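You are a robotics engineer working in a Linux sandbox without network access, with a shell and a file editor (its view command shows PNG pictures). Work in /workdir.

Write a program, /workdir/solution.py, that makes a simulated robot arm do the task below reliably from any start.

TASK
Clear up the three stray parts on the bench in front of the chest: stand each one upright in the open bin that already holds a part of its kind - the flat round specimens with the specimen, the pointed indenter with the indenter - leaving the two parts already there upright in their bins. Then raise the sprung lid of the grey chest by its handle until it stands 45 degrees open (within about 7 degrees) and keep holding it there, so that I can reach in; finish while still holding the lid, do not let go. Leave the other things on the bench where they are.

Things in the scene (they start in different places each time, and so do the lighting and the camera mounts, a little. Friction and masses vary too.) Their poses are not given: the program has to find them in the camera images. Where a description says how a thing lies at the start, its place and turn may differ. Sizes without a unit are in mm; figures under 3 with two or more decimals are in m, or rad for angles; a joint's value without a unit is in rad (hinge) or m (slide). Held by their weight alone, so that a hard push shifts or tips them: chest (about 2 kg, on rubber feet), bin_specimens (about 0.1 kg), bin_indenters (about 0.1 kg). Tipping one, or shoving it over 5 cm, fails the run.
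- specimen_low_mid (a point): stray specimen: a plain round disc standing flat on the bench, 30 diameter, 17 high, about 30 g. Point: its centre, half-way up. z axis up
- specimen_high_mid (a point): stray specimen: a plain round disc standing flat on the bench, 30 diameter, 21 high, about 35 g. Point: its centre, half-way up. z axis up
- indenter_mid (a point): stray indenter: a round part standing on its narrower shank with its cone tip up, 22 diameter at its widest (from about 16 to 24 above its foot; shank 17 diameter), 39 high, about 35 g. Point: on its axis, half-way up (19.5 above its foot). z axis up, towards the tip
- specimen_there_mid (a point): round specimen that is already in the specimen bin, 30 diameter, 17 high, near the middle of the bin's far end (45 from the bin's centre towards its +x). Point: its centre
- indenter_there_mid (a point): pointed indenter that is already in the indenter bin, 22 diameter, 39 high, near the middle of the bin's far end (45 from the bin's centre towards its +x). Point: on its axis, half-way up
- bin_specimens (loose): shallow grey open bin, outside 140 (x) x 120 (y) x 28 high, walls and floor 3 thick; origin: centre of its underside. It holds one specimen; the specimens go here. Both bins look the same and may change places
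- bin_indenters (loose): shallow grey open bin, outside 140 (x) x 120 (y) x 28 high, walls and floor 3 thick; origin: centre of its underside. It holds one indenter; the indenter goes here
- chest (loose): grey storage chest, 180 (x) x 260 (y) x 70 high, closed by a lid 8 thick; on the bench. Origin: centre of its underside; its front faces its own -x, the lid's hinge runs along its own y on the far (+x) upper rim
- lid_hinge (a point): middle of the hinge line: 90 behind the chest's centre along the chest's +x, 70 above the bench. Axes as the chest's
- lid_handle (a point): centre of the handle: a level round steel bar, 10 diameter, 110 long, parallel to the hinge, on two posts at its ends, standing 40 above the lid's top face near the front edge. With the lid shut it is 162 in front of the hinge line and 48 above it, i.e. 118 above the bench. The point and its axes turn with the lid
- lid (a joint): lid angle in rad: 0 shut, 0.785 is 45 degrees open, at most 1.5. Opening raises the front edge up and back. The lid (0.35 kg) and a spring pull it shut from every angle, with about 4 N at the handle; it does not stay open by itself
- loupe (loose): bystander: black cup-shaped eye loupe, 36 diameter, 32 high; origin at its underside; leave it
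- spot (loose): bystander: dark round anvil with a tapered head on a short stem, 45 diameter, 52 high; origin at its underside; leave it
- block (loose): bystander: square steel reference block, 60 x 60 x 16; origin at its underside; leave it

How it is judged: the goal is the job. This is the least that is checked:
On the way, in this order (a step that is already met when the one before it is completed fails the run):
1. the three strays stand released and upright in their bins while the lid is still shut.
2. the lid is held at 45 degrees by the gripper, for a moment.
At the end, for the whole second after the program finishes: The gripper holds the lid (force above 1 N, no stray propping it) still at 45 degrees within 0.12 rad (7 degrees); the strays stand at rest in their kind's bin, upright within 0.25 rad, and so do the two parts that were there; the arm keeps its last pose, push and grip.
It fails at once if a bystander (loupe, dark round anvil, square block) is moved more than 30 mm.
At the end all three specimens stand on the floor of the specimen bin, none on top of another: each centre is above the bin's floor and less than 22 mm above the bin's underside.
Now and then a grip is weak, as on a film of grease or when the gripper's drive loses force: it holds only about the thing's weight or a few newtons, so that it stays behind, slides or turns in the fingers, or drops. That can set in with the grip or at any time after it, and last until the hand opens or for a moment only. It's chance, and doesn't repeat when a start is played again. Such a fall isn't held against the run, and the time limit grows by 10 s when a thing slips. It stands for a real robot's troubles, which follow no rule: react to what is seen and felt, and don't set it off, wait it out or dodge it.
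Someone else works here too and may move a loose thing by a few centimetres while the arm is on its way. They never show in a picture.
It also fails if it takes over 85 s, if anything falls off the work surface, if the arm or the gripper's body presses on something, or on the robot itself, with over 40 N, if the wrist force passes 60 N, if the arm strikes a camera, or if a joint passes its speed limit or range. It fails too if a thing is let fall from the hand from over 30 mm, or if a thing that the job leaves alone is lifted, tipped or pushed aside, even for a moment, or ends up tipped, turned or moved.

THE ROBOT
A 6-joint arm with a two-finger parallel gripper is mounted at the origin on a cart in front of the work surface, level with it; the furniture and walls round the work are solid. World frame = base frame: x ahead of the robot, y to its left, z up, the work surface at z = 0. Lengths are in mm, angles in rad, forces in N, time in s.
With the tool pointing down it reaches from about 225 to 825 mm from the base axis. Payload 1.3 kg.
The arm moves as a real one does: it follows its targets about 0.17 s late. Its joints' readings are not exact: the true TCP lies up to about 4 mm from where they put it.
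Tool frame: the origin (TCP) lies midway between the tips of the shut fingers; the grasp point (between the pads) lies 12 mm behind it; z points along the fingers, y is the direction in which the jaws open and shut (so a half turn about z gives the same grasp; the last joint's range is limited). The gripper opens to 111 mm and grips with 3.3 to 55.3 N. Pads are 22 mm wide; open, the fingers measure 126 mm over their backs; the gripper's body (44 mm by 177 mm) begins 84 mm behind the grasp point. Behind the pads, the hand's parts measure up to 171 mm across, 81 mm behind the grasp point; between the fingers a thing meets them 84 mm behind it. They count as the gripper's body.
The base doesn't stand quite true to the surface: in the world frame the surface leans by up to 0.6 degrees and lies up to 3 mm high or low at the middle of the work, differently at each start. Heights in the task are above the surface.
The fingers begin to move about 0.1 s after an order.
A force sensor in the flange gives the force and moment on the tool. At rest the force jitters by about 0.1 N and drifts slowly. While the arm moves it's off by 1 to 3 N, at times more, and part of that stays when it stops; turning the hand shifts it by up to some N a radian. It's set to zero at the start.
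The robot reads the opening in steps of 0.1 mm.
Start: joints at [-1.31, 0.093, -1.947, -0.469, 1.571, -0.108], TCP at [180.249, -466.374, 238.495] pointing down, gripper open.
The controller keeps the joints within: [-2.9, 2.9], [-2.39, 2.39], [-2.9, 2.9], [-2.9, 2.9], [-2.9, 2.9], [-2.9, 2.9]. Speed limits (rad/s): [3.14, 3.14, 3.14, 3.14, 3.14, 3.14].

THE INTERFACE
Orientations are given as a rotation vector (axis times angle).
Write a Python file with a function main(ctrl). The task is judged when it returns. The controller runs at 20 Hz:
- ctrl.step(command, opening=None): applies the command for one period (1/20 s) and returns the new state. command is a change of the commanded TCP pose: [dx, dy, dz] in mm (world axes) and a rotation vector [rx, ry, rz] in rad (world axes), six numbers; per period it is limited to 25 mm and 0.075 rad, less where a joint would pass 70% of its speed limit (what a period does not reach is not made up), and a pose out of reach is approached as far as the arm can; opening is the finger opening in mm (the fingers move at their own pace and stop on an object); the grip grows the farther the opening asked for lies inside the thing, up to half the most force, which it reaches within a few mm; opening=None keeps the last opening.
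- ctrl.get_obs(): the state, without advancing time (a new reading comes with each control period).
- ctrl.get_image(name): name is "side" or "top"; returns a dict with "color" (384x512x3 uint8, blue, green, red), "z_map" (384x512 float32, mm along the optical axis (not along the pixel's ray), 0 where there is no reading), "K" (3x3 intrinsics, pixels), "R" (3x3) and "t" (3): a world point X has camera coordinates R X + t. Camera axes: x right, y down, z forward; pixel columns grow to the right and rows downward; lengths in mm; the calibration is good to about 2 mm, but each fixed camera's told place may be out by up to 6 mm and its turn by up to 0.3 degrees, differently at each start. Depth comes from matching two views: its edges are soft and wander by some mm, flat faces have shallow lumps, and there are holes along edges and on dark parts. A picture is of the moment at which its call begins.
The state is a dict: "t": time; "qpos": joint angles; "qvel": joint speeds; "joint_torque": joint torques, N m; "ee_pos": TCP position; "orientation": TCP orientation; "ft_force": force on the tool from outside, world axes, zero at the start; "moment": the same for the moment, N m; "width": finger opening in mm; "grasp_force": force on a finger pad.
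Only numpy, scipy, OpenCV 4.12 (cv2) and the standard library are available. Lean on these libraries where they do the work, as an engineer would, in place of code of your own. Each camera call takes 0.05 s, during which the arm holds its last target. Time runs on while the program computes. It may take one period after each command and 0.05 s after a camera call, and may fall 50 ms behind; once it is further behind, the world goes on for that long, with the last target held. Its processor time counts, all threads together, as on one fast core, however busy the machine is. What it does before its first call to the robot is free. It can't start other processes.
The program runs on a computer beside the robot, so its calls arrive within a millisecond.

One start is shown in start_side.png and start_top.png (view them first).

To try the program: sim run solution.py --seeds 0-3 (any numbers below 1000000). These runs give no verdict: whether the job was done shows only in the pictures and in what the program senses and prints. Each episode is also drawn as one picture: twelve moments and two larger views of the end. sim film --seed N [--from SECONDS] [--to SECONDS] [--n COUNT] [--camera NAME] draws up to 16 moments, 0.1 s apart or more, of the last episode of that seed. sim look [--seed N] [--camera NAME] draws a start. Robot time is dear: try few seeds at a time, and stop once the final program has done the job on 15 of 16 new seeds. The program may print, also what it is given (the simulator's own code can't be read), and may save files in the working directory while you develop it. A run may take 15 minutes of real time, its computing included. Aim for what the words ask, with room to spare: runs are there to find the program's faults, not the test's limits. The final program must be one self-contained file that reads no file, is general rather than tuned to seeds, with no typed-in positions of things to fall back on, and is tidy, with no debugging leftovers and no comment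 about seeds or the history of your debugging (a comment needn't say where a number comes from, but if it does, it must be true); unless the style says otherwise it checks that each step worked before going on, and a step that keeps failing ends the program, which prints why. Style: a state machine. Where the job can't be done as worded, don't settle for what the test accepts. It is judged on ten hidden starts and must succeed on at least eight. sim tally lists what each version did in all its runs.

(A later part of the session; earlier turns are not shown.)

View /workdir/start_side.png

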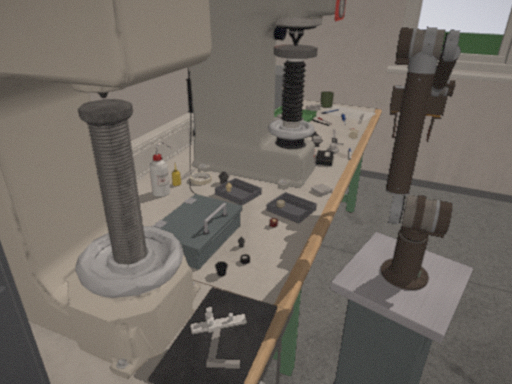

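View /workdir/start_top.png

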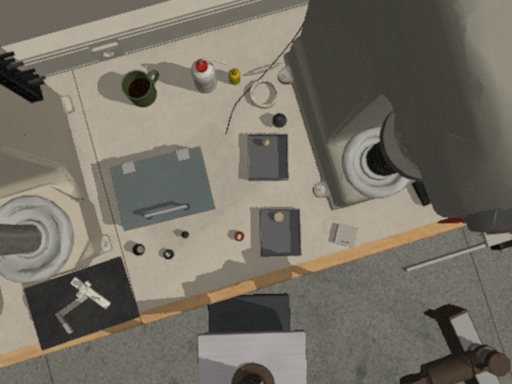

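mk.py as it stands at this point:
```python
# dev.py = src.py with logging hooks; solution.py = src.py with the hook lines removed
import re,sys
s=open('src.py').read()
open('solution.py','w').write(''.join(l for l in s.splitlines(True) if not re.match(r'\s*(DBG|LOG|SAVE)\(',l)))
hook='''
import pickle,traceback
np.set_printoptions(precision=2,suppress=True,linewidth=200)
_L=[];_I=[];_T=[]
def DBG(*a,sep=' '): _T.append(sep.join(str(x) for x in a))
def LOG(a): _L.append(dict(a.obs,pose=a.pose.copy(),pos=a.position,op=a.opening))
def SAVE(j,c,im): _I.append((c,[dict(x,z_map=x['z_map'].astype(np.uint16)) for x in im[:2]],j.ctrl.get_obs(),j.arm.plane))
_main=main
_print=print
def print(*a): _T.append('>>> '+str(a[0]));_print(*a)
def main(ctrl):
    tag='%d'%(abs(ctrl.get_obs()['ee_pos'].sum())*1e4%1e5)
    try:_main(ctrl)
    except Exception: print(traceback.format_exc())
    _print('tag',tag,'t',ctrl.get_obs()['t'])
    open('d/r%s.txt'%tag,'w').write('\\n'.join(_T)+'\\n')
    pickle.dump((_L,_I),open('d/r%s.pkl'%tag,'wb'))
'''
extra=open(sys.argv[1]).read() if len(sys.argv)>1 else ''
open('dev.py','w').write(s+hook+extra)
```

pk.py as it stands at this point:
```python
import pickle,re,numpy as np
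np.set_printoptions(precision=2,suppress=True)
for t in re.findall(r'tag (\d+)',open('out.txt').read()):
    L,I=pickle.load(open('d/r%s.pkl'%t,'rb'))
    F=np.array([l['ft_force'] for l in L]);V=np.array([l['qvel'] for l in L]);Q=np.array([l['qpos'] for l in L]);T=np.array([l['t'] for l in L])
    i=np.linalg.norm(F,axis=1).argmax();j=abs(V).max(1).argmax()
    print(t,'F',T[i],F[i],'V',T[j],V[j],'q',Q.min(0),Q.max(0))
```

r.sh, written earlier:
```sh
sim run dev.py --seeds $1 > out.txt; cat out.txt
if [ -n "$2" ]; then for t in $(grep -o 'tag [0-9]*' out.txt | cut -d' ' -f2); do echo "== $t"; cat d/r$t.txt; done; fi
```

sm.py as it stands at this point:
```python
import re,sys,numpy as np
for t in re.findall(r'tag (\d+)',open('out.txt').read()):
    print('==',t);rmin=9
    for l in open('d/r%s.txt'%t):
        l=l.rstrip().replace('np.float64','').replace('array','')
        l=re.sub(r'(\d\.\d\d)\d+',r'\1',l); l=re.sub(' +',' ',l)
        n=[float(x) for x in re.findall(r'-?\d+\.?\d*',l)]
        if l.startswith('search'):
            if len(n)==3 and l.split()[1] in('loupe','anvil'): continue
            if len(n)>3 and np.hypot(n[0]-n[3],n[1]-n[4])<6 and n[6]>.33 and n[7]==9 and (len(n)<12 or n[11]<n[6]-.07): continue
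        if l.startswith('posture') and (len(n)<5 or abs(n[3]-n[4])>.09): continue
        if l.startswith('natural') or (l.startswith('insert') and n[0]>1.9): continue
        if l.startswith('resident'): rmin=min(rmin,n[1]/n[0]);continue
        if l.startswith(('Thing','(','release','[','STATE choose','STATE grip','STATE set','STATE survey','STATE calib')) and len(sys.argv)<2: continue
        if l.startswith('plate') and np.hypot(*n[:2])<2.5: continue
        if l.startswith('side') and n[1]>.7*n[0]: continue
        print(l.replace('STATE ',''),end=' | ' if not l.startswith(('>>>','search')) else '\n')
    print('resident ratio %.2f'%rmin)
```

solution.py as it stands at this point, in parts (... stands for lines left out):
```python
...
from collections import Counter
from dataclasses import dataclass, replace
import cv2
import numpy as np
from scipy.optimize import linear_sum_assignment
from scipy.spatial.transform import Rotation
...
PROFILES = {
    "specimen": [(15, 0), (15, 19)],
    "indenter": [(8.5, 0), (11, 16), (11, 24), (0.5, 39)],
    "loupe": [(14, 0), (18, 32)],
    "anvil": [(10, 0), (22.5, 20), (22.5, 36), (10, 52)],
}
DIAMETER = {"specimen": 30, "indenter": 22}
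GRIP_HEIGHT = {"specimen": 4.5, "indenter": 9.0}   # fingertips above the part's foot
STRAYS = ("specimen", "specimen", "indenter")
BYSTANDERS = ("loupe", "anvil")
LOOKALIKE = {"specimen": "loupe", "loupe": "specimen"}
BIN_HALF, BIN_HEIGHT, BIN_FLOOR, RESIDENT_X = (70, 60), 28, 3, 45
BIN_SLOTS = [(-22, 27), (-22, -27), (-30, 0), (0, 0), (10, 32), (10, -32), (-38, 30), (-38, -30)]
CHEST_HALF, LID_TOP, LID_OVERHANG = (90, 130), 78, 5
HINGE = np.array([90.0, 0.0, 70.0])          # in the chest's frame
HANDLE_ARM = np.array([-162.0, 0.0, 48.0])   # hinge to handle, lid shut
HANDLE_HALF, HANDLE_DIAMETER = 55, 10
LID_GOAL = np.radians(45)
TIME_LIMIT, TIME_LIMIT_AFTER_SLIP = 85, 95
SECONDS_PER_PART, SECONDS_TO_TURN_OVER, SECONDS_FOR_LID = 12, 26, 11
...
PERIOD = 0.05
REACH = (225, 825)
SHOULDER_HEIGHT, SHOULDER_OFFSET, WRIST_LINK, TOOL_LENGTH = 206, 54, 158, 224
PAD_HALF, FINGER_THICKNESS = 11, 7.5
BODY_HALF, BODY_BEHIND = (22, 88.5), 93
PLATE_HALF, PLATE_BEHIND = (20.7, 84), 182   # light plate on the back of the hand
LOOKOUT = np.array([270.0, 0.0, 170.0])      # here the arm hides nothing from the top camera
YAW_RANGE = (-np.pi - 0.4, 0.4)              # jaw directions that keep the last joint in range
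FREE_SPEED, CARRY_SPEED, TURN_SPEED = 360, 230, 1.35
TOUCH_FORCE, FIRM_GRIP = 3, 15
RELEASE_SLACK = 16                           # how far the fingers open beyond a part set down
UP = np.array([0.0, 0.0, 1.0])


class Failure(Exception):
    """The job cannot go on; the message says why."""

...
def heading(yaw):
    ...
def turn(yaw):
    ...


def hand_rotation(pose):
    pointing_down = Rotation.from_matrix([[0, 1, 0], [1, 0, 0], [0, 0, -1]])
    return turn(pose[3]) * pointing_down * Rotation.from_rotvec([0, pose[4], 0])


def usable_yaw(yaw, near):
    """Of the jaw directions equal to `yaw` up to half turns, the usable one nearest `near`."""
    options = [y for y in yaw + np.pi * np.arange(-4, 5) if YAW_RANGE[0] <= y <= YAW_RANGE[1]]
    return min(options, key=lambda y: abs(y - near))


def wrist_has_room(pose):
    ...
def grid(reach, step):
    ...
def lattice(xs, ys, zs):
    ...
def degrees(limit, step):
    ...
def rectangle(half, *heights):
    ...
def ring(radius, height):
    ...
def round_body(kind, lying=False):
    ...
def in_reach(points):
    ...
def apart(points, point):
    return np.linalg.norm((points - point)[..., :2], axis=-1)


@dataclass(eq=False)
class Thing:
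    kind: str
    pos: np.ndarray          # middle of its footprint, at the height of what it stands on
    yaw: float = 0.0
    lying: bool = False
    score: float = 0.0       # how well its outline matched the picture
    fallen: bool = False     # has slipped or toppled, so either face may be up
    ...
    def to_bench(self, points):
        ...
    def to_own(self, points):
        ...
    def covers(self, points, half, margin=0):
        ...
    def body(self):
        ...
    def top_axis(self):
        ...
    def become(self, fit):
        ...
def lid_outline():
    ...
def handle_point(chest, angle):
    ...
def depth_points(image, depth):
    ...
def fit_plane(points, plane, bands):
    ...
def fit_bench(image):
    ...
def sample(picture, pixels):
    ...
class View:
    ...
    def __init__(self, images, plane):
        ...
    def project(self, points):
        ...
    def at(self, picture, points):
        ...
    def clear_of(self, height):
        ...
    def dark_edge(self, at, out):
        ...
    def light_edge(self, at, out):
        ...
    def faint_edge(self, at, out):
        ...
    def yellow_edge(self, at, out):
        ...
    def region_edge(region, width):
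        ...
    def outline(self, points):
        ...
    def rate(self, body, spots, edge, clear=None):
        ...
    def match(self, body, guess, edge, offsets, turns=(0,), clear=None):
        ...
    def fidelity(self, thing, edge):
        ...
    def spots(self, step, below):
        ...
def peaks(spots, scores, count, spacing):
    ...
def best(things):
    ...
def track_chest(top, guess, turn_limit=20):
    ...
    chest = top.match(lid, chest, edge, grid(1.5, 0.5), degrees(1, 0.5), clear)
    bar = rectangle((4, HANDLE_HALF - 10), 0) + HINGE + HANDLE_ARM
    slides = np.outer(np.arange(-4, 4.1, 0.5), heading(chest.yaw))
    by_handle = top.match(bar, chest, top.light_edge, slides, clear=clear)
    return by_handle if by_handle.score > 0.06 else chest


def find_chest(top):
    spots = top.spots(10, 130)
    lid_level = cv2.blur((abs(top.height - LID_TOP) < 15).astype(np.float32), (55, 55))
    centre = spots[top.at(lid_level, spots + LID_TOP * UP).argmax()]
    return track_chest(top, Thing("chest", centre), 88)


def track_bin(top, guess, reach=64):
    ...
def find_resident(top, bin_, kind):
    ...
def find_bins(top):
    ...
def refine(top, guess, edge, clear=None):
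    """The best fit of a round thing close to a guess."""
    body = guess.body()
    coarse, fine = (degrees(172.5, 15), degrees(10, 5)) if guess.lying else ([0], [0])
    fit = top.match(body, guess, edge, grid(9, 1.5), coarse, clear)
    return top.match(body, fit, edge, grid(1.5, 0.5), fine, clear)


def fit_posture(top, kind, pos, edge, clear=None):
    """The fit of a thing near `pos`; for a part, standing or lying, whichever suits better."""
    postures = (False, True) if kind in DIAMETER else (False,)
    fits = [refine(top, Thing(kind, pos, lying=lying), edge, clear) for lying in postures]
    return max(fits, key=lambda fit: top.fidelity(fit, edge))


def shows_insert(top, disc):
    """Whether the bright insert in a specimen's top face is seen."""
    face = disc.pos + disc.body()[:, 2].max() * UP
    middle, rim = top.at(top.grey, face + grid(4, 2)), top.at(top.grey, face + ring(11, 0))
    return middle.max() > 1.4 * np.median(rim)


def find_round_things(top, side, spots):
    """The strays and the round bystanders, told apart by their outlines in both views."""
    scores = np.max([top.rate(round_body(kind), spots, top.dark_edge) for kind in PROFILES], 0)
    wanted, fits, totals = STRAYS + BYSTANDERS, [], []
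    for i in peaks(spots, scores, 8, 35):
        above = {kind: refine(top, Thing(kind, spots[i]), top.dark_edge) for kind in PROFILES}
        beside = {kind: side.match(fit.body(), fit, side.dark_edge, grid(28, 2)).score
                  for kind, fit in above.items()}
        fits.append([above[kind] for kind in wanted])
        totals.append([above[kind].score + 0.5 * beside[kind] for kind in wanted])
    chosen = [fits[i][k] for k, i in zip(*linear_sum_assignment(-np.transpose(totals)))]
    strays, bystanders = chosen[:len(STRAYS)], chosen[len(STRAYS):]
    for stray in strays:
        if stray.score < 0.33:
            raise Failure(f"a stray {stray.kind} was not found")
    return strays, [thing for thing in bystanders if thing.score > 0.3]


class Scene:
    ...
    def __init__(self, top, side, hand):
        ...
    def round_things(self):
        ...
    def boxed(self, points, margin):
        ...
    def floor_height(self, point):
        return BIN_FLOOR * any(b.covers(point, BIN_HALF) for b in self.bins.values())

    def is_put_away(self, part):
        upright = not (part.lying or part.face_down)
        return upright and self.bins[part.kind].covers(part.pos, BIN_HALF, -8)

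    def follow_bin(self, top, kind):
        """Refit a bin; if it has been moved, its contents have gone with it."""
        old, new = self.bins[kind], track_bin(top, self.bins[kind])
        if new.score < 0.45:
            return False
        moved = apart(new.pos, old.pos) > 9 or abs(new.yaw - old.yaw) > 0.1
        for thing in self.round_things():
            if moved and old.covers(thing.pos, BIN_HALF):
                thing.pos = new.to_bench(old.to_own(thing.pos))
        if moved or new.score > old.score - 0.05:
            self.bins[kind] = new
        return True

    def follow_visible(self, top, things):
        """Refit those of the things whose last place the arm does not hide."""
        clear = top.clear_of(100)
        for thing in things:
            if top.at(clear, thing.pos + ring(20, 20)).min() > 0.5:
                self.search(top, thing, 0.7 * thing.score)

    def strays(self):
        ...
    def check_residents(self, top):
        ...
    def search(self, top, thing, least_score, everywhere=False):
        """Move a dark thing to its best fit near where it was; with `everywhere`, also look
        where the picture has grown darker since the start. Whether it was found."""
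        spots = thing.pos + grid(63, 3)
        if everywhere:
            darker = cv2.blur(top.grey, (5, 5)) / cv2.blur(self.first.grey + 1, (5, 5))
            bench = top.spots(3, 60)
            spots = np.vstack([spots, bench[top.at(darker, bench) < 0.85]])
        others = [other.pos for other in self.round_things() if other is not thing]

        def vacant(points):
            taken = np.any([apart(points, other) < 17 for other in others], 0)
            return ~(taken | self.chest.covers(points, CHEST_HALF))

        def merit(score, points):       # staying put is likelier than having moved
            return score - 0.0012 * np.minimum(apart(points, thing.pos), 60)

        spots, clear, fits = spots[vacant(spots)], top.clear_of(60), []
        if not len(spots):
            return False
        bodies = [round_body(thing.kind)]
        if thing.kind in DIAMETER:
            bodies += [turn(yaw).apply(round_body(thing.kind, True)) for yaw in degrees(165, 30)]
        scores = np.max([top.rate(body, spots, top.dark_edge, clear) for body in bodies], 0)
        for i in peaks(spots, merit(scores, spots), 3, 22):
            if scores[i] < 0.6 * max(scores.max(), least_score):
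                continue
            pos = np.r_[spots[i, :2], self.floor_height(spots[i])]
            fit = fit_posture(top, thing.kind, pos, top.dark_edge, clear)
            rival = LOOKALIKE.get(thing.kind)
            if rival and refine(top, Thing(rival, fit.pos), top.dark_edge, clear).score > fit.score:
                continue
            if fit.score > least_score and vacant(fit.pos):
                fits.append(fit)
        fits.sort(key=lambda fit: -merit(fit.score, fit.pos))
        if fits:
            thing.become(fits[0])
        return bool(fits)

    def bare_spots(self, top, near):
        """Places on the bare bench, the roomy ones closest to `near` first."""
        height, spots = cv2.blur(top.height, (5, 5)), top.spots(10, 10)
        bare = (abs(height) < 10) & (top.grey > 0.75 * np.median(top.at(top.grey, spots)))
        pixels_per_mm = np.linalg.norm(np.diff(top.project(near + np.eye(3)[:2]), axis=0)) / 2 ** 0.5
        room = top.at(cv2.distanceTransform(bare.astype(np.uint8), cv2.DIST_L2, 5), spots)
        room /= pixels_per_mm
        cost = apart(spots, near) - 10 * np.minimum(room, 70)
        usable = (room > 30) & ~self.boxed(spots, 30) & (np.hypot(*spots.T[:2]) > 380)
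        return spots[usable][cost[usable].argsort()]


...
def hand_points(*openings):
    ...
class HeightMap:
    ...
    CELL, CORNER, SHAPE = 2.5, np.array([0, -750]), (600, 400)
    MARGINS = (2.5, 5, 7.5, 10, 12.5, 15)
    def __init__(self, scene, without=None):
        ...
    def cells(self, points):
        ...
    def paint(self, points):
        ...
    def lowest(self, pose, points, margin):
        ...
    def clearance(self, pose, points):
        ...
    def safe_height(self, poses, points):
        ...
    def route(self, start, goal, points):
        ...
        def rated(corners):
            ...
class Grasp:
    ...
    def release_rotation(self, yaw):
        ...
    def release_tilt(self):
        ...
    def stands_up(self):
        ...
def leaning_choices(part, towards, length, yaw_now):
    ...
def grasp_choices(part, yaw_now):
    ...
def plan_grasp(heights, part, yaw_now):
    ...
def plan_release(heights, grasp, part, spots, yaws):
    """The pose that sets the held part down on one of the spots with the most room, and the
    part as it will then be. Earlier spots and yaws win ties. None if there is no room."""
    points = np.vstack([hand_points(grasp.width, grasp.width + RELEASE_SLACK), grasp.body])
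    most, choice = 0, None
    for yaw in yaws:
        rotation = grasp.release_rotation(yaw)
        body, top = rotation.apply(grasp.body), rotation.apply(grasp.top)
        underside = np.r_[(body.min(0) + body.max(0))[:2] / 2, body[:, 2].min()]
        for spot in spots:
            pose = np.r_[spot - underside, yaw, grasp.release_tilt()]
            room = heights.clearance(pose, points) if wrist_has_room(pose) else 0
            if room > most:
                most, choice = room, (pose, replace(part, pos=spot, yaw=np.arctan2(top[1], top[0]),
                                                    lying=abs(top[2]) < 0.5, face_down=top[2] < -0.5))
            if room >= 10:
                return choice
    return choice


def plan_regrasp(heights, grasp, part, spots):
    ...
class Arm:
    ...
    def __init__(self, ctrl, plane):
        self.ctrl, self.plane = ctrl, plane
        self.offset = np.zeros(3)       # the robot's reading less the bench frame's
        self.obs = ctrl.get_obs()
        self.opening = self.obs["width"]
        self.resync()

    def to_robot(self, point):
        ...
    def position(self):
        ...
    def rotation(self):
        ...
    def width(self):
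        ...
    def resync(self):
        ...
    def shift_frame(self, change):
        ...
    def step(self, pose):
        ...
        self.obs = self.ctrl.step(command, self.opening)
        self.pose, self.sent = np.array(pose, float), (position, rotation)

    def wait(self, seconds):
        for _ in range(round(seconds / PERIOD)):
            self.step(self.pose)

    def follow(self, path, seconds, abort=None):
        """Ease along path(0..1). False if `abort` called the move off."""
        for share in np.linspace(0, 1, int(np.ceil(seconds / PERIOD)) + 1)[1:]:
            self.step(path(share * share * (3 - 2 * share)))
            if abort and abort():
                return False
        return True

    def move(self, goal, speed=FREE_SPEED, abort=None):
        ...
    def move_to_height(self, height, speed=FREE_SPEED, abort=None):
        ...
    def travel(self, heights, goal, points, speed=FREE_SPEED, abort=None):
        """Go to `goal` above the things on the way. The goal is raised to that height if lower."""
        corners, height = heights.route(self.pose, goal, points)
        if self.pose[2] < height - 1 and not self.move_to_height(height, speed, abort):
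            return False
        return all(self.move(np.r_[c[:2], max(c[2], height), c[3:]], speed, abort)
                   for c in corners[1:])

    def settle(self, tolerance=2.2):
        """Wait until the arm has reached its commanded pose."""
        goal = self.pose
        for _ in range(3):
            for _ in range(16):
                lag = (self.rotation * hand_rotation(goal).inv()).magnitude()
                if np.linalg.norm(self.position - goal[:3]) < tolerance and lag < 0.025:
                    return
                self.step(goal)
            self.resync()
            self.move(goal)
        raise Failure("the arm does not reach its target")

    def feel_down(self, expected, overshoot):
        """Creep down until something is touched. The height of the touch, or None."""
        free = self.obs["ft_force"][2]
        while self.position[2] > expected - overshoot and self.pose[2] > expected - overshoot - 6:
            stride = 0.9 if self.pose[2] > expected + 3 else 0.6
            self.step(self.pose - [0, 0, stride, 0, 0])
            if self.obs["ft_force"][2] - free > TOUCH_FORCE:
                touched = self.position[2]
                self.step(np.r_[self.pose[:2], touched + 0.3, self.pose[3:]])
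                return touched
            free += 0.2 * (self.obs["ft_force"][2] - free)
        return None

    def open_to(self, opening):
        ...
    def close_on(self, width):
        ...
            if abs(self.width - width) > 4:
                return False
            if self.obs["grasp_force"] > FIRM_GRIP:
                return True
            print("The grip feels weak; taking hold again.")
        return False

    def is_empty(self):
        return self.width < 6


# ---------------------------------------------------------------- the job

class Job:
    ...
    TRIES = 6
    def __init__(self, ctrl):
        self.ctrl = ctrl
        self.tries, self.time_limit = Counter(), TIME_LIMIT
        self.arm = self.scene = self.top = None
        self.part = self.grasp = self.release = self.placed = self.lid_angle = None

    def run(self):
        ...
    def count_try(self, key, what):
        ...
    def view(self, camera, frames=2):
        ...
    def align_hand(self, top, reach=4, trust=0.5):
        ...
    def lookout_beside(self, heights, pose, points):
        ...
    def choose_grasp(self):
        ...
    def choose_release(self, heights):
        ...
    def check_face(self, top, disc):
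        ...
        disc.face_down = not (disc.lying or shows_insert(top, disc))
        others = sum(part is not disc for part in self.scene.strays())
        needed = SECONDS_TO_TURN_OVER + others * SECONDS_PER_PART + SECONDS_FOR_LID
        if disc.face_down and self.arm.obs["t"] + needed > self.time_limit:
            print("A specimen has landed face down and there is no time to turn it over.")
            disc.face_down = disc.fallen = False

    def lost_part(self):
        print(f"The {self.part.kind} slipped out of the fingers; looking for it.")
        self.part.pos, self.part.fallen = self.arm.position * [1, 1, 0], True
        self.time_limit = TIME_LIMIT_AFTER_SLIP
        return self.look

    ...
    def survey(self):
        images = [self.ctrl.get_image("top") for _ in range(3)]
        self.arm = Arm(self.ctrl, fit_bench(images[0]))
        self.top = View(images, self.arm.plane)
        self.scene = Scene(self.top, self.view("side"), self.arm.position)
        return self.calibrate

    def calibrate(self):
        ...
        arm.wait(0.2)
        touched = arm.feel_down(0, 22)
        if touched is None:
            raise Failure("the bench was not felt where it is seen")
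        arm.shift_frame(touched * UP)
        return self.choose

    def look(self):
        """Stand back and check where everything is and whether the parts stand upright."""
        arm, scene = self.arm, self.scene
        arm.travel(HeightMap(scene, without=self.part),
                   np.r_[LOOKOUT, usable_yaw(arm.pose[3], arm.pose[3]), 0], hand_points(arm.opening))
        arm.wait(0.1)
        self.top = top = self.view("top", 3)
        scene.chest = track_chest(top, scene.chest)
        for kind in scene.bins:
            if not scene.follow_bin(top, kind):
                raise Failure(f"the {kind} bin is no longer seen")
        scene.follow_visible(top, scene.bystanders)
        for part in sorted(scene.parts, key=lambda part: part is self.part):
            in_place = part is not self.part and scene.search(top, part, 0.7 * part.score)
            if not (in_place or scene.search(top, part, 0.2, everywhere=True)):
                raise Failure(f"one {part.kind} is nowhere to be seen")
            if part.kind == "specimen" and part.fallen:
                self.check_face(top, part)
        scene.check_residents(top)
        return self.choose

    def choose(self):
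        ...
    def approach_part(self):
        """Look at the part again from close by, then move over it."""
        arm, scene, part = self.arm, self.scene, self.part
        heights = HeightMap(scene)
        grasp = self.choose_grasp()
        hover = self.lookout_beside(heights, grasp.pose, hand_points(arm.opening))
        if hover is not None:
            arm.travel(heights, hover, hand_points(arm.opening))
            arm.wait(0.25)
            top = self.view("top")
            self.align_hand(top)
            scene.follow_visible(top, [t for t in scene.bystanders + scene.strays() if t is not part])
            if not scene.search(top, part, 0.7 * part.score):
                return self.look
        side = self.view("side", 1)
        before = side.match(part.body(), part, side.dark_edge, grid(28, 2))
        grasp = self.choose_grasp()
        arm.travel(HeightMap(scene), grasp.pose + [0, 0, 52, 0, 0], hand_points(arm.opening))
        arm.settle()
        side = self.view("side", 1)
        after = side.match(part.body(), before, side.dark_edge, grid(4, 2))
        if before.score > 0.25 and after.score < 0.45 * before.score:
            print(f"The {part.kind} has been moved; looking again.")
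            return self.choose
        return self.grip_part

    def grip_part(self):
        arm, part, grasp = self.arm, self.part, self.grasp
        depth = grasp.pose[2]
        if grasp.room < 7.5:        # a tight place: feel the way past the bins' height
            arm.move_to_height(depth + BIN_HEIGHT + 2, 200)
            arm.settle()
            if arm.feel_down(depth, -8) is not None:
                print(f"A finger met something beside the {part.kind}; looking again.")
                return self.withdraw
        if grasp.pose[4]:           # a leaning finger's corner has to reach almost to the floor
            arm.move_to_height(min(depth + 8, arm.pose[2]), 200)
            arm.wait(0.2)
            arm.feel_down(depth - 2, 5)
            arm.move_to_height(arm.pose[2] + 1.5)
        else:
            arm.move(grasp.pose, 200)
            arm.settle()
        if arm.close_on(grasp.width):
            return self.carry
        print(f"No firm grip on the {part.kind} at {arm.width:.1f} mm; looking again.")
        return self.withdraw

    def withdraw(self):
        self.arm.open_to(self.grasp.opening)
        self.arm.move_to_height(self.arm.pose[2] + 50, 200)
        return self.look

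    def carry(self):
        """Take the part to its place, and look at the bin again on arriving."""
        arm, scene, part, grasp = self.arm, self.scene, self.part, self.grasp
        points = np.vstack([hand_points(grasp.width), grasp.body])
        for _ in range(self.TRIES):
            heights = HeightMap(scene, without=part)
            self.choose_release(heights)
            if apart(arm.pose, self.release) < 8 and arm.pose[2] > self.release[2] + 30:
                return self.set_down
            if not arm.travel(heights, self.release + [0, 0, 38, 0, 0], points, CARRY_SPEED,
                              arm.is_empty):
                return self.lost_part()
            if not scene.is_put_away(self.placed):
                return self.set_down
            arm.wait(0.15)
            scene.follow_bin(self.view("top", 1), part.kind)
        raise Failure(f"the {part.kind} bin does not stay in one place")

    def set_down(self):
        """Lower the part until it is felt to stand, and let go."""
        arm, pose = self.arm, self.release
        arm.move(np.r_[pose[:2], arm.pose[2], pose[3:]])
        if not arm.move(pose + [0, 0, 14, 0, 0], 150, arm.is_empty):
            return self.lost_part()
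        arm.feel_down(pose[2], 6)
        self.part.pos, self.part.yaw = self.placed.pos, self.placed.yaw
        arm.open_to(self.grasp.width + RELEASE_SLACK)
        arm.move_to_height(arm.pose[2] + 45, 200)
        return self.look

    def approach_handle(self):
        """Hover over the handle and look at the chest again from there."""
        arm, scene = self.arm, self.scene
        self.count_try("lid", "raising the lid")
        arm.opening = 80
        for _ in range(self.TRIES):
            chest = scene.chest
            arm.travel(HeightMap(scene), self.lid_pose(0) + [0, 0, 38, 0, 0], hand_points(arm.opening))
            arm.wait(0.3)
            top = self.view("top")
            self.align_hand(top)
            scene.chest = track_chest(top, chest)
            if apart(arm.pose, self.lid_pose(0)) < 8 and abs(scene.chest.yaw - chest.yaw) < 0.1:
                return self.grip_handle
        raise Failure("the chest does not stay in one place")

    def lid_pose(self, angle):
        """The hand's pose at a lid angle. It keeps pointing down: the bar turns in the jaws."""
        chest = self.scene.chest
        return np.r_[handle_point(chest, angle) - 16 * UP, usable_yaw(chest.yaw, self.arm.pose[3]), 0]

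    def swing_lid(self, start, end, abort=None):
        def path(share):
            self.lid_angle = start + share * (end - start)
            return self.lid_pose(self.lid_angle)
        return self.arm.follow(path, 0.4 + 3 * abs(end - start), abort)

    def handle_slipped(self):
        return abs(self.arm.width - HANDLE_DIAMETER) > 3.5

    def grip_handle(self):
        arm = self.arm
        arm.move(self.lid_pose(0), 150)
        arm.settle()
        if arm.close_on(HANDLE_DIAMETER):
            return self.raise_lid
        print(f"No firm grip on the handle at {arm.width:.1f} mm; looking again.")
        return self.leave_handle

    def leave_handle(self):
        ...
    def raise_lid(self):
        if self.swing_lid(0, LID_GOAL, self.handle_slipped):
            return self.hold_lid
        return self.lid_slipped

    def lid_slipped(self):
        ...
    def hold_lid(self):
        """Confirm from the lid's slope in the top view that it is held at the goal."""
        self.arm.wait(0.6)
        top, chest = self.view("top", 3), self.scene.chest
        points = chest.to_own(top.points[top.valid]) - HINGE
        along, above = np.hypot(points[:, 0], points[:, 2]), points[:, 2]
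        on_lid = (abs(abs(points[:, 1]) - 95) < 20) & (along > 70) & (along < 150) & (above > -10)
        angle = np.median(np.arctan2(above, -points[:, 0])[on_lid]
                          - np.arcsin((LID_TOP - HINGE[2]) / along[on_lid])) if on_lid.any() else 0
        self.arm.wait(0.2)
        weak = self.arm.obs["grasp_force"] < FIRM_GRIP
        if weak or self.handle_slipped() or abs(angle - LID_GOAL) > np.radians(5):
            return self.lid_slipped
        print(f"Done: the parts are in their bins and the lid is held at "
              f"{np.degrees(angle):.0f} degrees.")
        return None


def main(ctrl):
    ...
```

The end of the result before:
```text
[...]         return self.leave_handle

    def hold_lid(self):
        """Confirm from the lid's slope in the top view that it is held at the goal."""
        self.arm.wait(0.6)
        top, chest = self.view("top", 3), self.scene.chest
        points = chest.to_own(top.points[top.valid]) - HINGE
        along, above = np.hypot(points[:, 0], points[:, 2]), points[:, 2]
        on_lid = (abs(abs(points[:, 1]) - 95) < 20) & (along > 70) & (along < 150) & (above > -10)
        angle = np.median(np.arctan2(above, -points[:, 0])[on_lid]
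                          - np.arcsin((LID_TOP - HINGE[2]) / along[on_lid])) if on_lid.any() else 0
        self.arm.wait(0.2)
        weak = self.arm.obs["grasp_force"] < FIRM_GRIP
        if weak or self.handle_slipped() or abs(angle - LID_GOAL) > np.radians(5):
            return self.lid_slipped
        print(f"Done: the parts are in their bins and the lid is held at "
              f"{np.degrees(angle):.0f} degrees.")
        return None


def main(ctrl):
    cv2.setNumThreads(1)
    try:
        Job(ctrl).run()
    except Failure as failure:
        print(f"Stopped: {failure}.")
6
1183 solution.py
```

```bash
cd /workdir; python3 - <<'E'
s=open('src.py').read()
def rep(a,b):
    global s
    assert s.count(a)==1,a
    s=s.replace(a,b)
def between(a,b,new):
    global s
    i=s.index(a);j=s.index(b,i);s=s[:i]+new+s[j:]
# perception
rep('''    fallen: bool = False ''','''    may_lie: bool = False    # could have toppled: a slender part, or one that has been handled
    fallen: bool = False ''')
between("def fit_posture","def shows_insert",'''def fit_posture(top, kind, pos, edge, clear=None):
    """The fit of a part near `pos`, standing or lying, whichever suits better."""
    fits = [refine(top, Thing(kind, pos, lying=lying), edge, clear) for lying in (False, True)]
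    DBG('posture', kind, pos, [round(float(top.fidelity(fit, edge)), 2) for fit in fits])
    return max(fits, key=lambda fit: top.fidelity(fit, edge))


''')
rep('''            raise Failure(f"a stray {stray.kind} was not found")
''','''            raise Failure(f"a stray {stray.kind} was not found")
        stray.may_lie = stray.kind == "indenter"
''')
rep('''        if thing.kind in DIAMETER:
            bodies +=''','''        if thing.may_lie:
            bodies +=''')
rep('''            fit = fit_posture(top, thing.kind, pos, top.dark_edge, clear)
''','''            fit = (fit_posture(top, thing.kind, pos, top.dark_edge, clear) if thing.may_lie
                   else refine(top, Thing(thing.kind, pos), top.dark_edge, clear))
''')
rep("        fits.sort(key=lambda fit: -merit(fit.score, fit.pos))\n","        fits.sort(key=lambda f: -merit((f.score + top.fidelity(f, top.dark_edge)) / 2, f.pos))\n")
between("    def follow_bin(","    def follow_visible",'''    def follow_bin(self, top, kind):
        """Refit a bin. Whether it has been moved; if so, its contents have gone with it."""
        old, new = self.bins[kind], track_bin(top, self.bins[kind])
        DBG('bin', new.pos - old.pos, old.score, new.score)
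        if new.score < 0.45:
            return False
        moved = apart(new.pos, old.pos) > 9 or abs(new.yaw - old.yaw) > 0.1
        for thing in self.round_things():
            if moved and old.covers(thing.pos, BIN_HALF):
                thing.pos = new.to_bench(old.to_own(thing.pos))
        if moved or new.score > old.score - 0.05:
            self.bins[kind] = new
        return moved

''')
rep('''            if not scene.follow_bin(top, kind):
                raise Failure(f"the {kind} bin is no longer seen")
''','''            scene.follow_bin(top, kind)
''')
rep('''        pixels_per_mm = np.linalg.norm(np.diff(top.project(near + np.eye(3)[:2]), axis=0)) / 2 ** 0.5
''','''        pixels_per_mm = np.linalg.norm(top.project(near + heading(0)) - top.project(near))
''')
rep('''                most, choice = room, (pose, replace(part, pos=spot, yaw=np.arctan2(top[1], top[0]),
                                                    lying=abs(top[2]) < 0.5, face_down=top[2] < -0.5))
''','''                placed = replace(part, pos=spot, yaw=np.arctan2(top[1], top[0]),
                                 lying=abs(top[2]) < 0.5, face_down=top[2] < -0.5)
                most, choice = room, (pose, placed)
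''')
# arm
rep('''        if self.pose[2] < height - 1 and not self.move_to_height(height, speed, abort):
            return False
''','''        if self.pose[2] < height - 1:
            if not (self.move_to_height(height, speed, abort) and self.wait(0.15, abort)):
                return False
''')
between("    def wait(","    def follow(",'''    def wait(self, seconds, abort=None):
        pose = self.pose
        return self.follow(lambda share: pose, seconds, abort)

''')
rep("int(np.ceil(seconds / PERIOD)) + 1","int(np.ceil(seconds / PERIOD - 1e-6)) + 1")
between("    def settle(","    def feel_down",'''    def settle(self):
        """Wait until the arm has reached its commanded pose, making up any motion left out."""
        goal = self.pose

        def within(distance):
            twist = (self.rotation * hand_rotation(goal).inv()).magnitude()
            return np.linalg.norm(self.position - goal[:3]) < distance and twist < 0.03

        for _ in range(3):
            self.wait(0.7, lambda: within(2))
            if within(3.5):
                return
            DBG('resync', self.position - goal[:3])
            self.resync()
            self.move(goal)
        raise Failure("the arm does not reach its target")

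''')
rep('''                return True
            print("The grip feels''','''                self.gripped = self.width
                return True
            print("The grip feels''')
rep('''        self.opening = self.obs["width"]
''','''        self.opening = self.gripped = self.obs["width"]
''')
rep('''    def is_empty(self):''','''    def has_slipped(self):
        return abs(self.width - self.gripped) > 3

    def is_empty(self):''')
# job
between("    def lost_part(self):","    # States","")
between("        return self.calibrate\n","    def look(self)",'''        return self.swing_in

    def swing_in(self):
        """Come round close to the base, clear of the furniture on either side."""
        arm = self.arm
        arm.opening = 2
        arm.move(np.r_[LOOKOUT[:2], arm.pose[2], CALIBRATION_YAWS[0], 0])
        return self.find_hand

    def find_hand(self):
        """Hover over a bare spot among the strays and find the hand in the top view."""
        arm, scene = self.arm, self.scene
        yaw = CALIBRATION_YAWS[self.tries["hand"] % len(CALIBRATION_YAWS)]
        self.count_try("hand", "finding the hand in the top view")
        heights, points = HeightMap(scene), hand_points(arm.opening)
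        middle = np.mean([part.pos for part in scene.parts], 0)
        poses = (np.r_[spot, yaw, 0] for spot in scene.bare_spots(self.top, middle))
        pose = next((p for p in poses if heights.clearance(p, points) >= 15), None)
        if pose is None:
            raise Failure("there is no bare spot on the bench to touch")
        arm.travel(heights, above(pose, 60), points)
        arm.wait(0.4)
        arm.resync()
        top = self.view("top")
        scene.follow_visible(top, scene.bystanders + scene.parts)
        if not self.align_hand(top, reach=20, trust=1):
            return self.find_hand
        arm.move(above(pose, 19))
        return self.touch_bench

    def touch_bench(self):
        self.arm.wait(0.2)
        touched = self.arm.feel_down(0, 22)
        if touched is None:
            raise Failure("the bench was not felt where it is seen")
        DBG('touch', touched, self.arm.pose)
        self.arm.shift_frame(touched * UP)
        return self.choose

''')
rep("FREE_SPEED, CARRY_SPEED","CALIBRATION_YAWS = (-2.0, -1.3, -0.7)        # across the forearm, so that the plate's ends show\nFREE_SPEED, CARRY_SPEED")
rep('''def usable_yaw(''','''def above(pose, height):
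    return pose + [0, 0, height, 0, 0]


def usable_yaw(''')
rep('''        arm.travel(HeightMap(scene, without=self.part),
                   np.r_[LOOKOUT, usable_yaw(arm.pose[3], arm.pose[3]), 0], hand_points(arm.opening))
''','''        arm.travel(HeightMap(scene), np.r_[LOOKOUT, arm.pose[3], 0], hand_points(arm.opening))
''')
rep('''            scene.follow_visible(top, [t for t in scene.bystanders + scene.strays() if t is not part])
            if not scene.search(top, part, 0.7 * part.score):''','''            others = [thing for thing in scene.strays() if thing is not part]
            scene.follow_visible(top, scene.bystanders + others)
            if not scene.search(top, part, 0.6 * part.score):''')
rep("grasp.pose + [0, 0, 52, 0, 0]","above(grasp.pose, 52)")
rep("        depth = grasp.pose[2]\n","        depth, part.may_lie = grasp.pose[2], True\n")
between("    def carry(self)","    def approach_handle",'''    def carry(self):
        """Take the part to its place, and look at the bin again on arriving."""
        arm, scene, part, grasp = self.arm, self.scene, self.part, self.grasp
        heights = HeightMap(scene, without=part)
        self.choose_release(heights)
        DBG('release', self.release)
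        points = np.vstack([hand_points(grasp.width), grasp.body])
        if not (arm.travel(heights, above(self.release, 38), points, CARRY_SPEED, arm.has_slipped)
                and arm.wait(0.15, arm.has_slipped)):
            return self.part_slipped
        if scene.is_put_away(self.placed) and scene.follow_bin(self.view("top", 1), part.kind):
            print(f"The {part.kind} bin has been moved.")
            self.count_try((part, "bin"), f"reaching the {part.kind} bin")
            return self.carry
        return self.set_down

    def set_down(self):
        """Lower the part until it is felt to stand, and let go."""
        arm = self.arm
        arm.settle()
        if arm.has_slipped() or not arm.move(above(self.release, 14), 150, arm.has_slipped):
            return self.part_slipped
        arm.feel_down(self.release[2], 6)
        DBG('set', arm.position[2], self.release[2], arm.width)
        self.part.pos, self.part.yaw = self.placed.pos, self.placed.yaw
        arm.open_to(self.grasp.width + RELEASE_SLACK)
        arm.move_to_height(arm.pose[2] + 45, 200)
        return self.look

    def part_slipped(self):
        """Stop and get clear. Carry on if the part is still held, otherwise look for it."""
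        arm, part = self.arm, self.part
        self.count_try(part, f"putting the {part.kind} away")
        self.time_limit, part.fallen = TIME_LIMIT_AFTER_SLIP, True
        where = arm.position
        arm.move_to_height(max(arm.pose[2], where[2]) + 15)
        arm.wait(0.3, arm.is_empty)
        if not arm.is_empty():
            print(f"The {part.kind} has shifted in the fingers.")
            arm.gripped = arm.width
            return self.carry
        print(f"The {part.kind} slipped out of the fingers; looking for it.")
        part.pos = where * [1, 1, 0]
        return self.look

''')
rep('''            arm.travel(HeightMap(scene), self.lid_pose(0) + [0, 0, 38, 0, 0], hand_points(arm.opening))''','''            arm.travel(HeightMap(scene), above(self.lid_pose(0), 38), hand_points(arm.opening))''')
rep('''        return np.r_[handle_point(chest, angle) - 16 * UP, usable_yaw(chest.yaw, self.arm.pose[3]), 0]
''','''        tip = handle_point(chest, angle) - HANDLE_DEPTH * UP
        return np.r_[tip, usable_yaw(chest.yaw, self.arm.pose[3]), 0]
''')
rep("RELEASE_SLACK = 16 ","HANDLE_DEPTH = 16                            # how far the fingertips reach below the bar\nRELEASE_SLACK = 16 ")
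between("    def handle_slipped(self)","    def grip_handle","")
rep("self.swing_lid(0, LID_GOAL, self.handle_slipped)","self.swing_lid(0, LID_GOAL, self.arm.has_slipped)")
between('        top, chest = self.view("top", 3), self.scene.chest','        self.arm.wait(0.2)\n        DBG(\'lid','''        angle = lid_angle(self.view("top", 3), self.scene.chest)
''')
rep("on_lid.sum(), self.arm","self.arm")
rep("self.handle_slipped() or","self.arm.has_slipped() or")
rep('''def find_chest(top):''','''def lid_angle(top, chest):
    """The lid's angle, from the depth of two strips beside the handle; 0 if they are not seen."""
    x, y, z = (chest.to_own(top.points[top.valid]) - HINGE).T
    radius = np.hypot(x, z)
    strips = (abs(abs(y) - 95) < 20) & (radius > 70) & (radius < 150) & (z > -10)
    if not strips.any():
        return 0.0
    thickness = np.arcsin((LID_TOP - HINGE[2]) / radius[strips])
    return np.median(np.arctan2(z, -x)[strips] - thickness)


def find_chest(top):''')
s=s.replace("self.lid_angle","self.swung")
rep("        above = {kind: refine","        overhead = {kind: refine")
rep("for kind, fit in above.items()}","for kind, fit in overhead.items()}")
rep("[above[kind] for kind in wanted]","[overhead[kind] for kind in wanted]")
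rep("[above[kind].score","[overhead[kind].score")
rep("    TRIES = 6","    TRIES = 8")
open('src.py','w').write(s)
m=open('sm.py').read()
m=m.replace("        if l.startswith('resident')","        if l.startswith('handle') and abs(n[0])<3: continue\n        if l.startswith(('bin','chest')) and np.hypot(*n[:2])<3.5: continue\n        if l.startswith('resident')").replace("'STATE calib'","'STATE swing','STATE find','STATE touch','STATE carry','STATE hold','STATE raise','grip '")
open('sm.py','w').write(m)
E
python3 mk.py; awk 'length>100' solution.py; sh r.sh 20-25; python3 sm.py; python3 pk.py
```

```text
seed 20: ran (2.27 s, 0.72 s of it while the program computed)
  peaks (forces smoothed over 0.04 s; joint_speed as a share of its limit): {'wrist_N': 0.53, 'joint_speed': 0.01}
  printed:
    Stopped: no bin is seen to hold a specimen.
    tag 28727 t 0.9667
seed 21: ran (48.86 s, 2.36 s of it while the program computed)
  peaks (forces smoothed over 0.04 s; joint_speed as a share of its limit): {'wrist_N': 9.88, 'joint_speed': 0.45}
  printed:
    Done: the parts are in their bins and the lid is held at 46 degrees.
    tag 32457 t 47.5083
seed 22: ran (48.99 s, 2.24 s of it while the program computed)
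  peaks (forces smoothed over 0.04 s; joint_speed as a share of its limit): {'wrist_N': 10.64, 'joint_speed': 0.45}
  printed:
    The grip feels weak; taking hold again.
    Done: the parts are in their bins and the lid is held at 46 degrees.
    tag 10049 t 47.6917
seed 23: ran (16.49 s, 1.24 s of it while the program computed)
  peaks (forces smoothed over 0.04 s; joint_speed as a share of its limit): {'wrist_N': 1.89, 'joint_speed': 0.43}; upsets: ['specimen_low was moved 27 mm at 3.6 s']
  printed:
    Stopped: finding the hand in the top view failed 8 times.
    tag 46689 t 15.125
seed 24: ran (49.29 s, 2.19 s of it while the program computed)
  peaks (forces smoothed over 0.04 s; joint_speed as a share of its limit): {'wrist_N': 12.58, 'joint_speed': 0.49}; upsets: ['specimen_low was moved 35 mm at 3.6 s']
  printed:
    The grip feels weak; taking hold again.
    Done: the parts are in their bins and the lid is held at 46 degrees.
    tag 96970 t 47.9917
seed 25: ran (49.08 s, 2.27 s of it while the program computed)
  peaks (forces smoothed over 0.04 s; joint_speed as a share of its limit): {'wrist_N': 15.44, 'joint_speed': 0.46}
  printed:
    Done: the parts are in their bins and the lid is held at 45 degrees.
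    tag 88609 t 47.775
seed 21 drawn, picture: /workdir/pics/film_45_21.png
seed 22 drawn, picture: /workdir/pics/film_45_22.png
seed 23 drawn, picture: /workdir/pics/film_45_23.png
seed 24 drawn, picture: /workdir/pics/film_45_24.png
seed 25 drawn, picture: /workdir/pics/film_45_25.png
6 run
== 28727
>>> Stopped: no bin is seen to hold a specimen.
resident ratio 9.00
== 32457
plate [-3.75 -7. 0. ] 0.38 | touch -5.63 [370. 110. -5.34 -2. 0. ] | approach_part 7.07 | set 7.09 7.50 29.40 | look 15.47 | search specimen [624.44 56.81 3. ] [(([626.9, 57.3, 3. ]), 0.33, 9), (([327.5, 6.5, 0. ]), 0.38, (-0.13))]
approach_part 17.51 | set 12.58 12.00 20.3 | look 26.07 | search specimen [626.94 57.31 3. ] [(([626.9, 57.3, 3. ]), 0.33, 9)]
approach_part 27.39 | set 8.14 7.50 29.2 | look 37.66 | search specimen [626.94 57.31 3. ] [(([626.9, 57.3, 3. ]), 0.33, 9)]
approach_handle 39.66 | lid 45.78 27.63 9.3 | >>> Done: the parts are in their bins and the lid is held at 46 degrees.
resident ratio 1.00
== 10049
touch 2.27 [410. 150. 2.57 -2. 0. ] | approach_part 6.54 | >>> The grip feels weak; taking hold again.
set 11.99 12.0 20.5 | look 16.07 | approach_part 17.26 | set 7.52 7.50 29.2 | look 25.63 | approach_part 27.8 | bin [2. 3. 0.] 0.95 0.76 | set 8.09 7.50 29.40 | look 38.02 | approach_handle 39.99 | lid 45.76 27.65 9.3 | >>> Done: the parts are in their bins and the lid is held at 46 degrees.
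resident ratio 1.00
== 46689
search specimen [512.5 8.5 0. ] [(([533.5, 24.5, 0. ]), 0.47, 9)]
plate [1.25 3.25 0. ] 0.13 | plate [1. 3.25 0. ] 0.14 | plate [ 2.75 -0.25 0. ] 0.08 | >>> Stopped: finding the hand in the top view failed 8 times.
resident ratio 9.00
== 96970
plate [ 5. -7.75 0. ] 0.44 | touch 2.26 [380. 60. 2.56 -2. 0. ] | approach_part 6.39 | search specimen [431.5 122. 0. ] [(([400., 107., 0.]), 0.59, 9)]
set 7.64 7.50 29.2 | look 15.15 | approach_part 16.36 | set 13.71 12.00 20.6 | look 25.88 | approach_part 27.64 | >>> The grip feels weak; taking hold again.
set 3.73 7.50 29.6 | look 39.21 | bin [-11. 2. 0.] 0.93 0.94 | approach_handle 40.49 | lid 46.12 27.63 9.3 | >>> Done: the parts are in their bins and the lid is held at 46 degrees.
resident ratio 0.99
== 88609
plate [4.5 1.5 0. ] 0.27 | touch 2.98 [370. 100. 3.29 -2. 0. ] | approach_part 6.38 | set 7.06 7.50 29.2 | look 14.92 | posture specimen [ 483. -201. 3.] [0.11, 0.09] | posture specimen [ 480. -141. 3.] [0.05, 0.07] | search specimen [ 401.73 -134.02 3. ] [(([ 403.2, -134. , 3. ]), 0.3, 9), (([ 483., -202., 3.]), 0.24, 9)]
approach_part 16.29 | set 12.85 12.0 20.5 | look 25.89 | search specimen [ 403.23 -134.02 3. ] [(([ 403.2, -134. , 3. ]), 0.3, 9)]
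posture indenter [ 477. -210. 3.] [0.01, 0.05] | search indenter [591.3 -38.45 3. ] [(([593.8, -37.9, 3. ]), 0.33, 9), (([ 485. , -204.5, 3. ]), 0.21, (-0.57))]
approach_part 27.76 | set 7.39 7.50 29.40 | look 38.67 | posture specimen [ 388.23 -188.02 3. ] [0.11, 0.08] | search specimen [ 403.23 -134.02 3. ] [(([ 403.2, -134. , 3. ]), 0.3, 9)]
search indenter [593.8 -37.95 3. ] [(([593.8, -37.9, 3. ]), 0.33, 9)]
posture specimen [ 483. -204. 3.] [0.11, 0.1] | posture specimen [ 387. -186. 3.] [0.11, 0.08] | search specimen [ 406.44 -187.81 3. ] [(([ 409.9, -186.8, 3. ]), 0.26, 9), (([ 389. , -186.5, 3. ]), 0.2, 9)]
approach_handle 40.23 | handle 3.00 0.07 0.97 | lid 44.79 27.64 9.3 | >>> Done: the parts are in their bins and the lid is held at 45 degrees.
resident ratio 0.96
Traceback (most recent call last):
  File "/workdir/pk.py", line 6, in <module>
    i=np.linalg.norm(F,axis=1).argmax();j=abs(V).max(1).argmax()
      ~~~~~~~~~~~~~~^^^^^^^^^^
numpy.exceptions.AxisError: axis 1 is out of bounds for array of dimension 1
```

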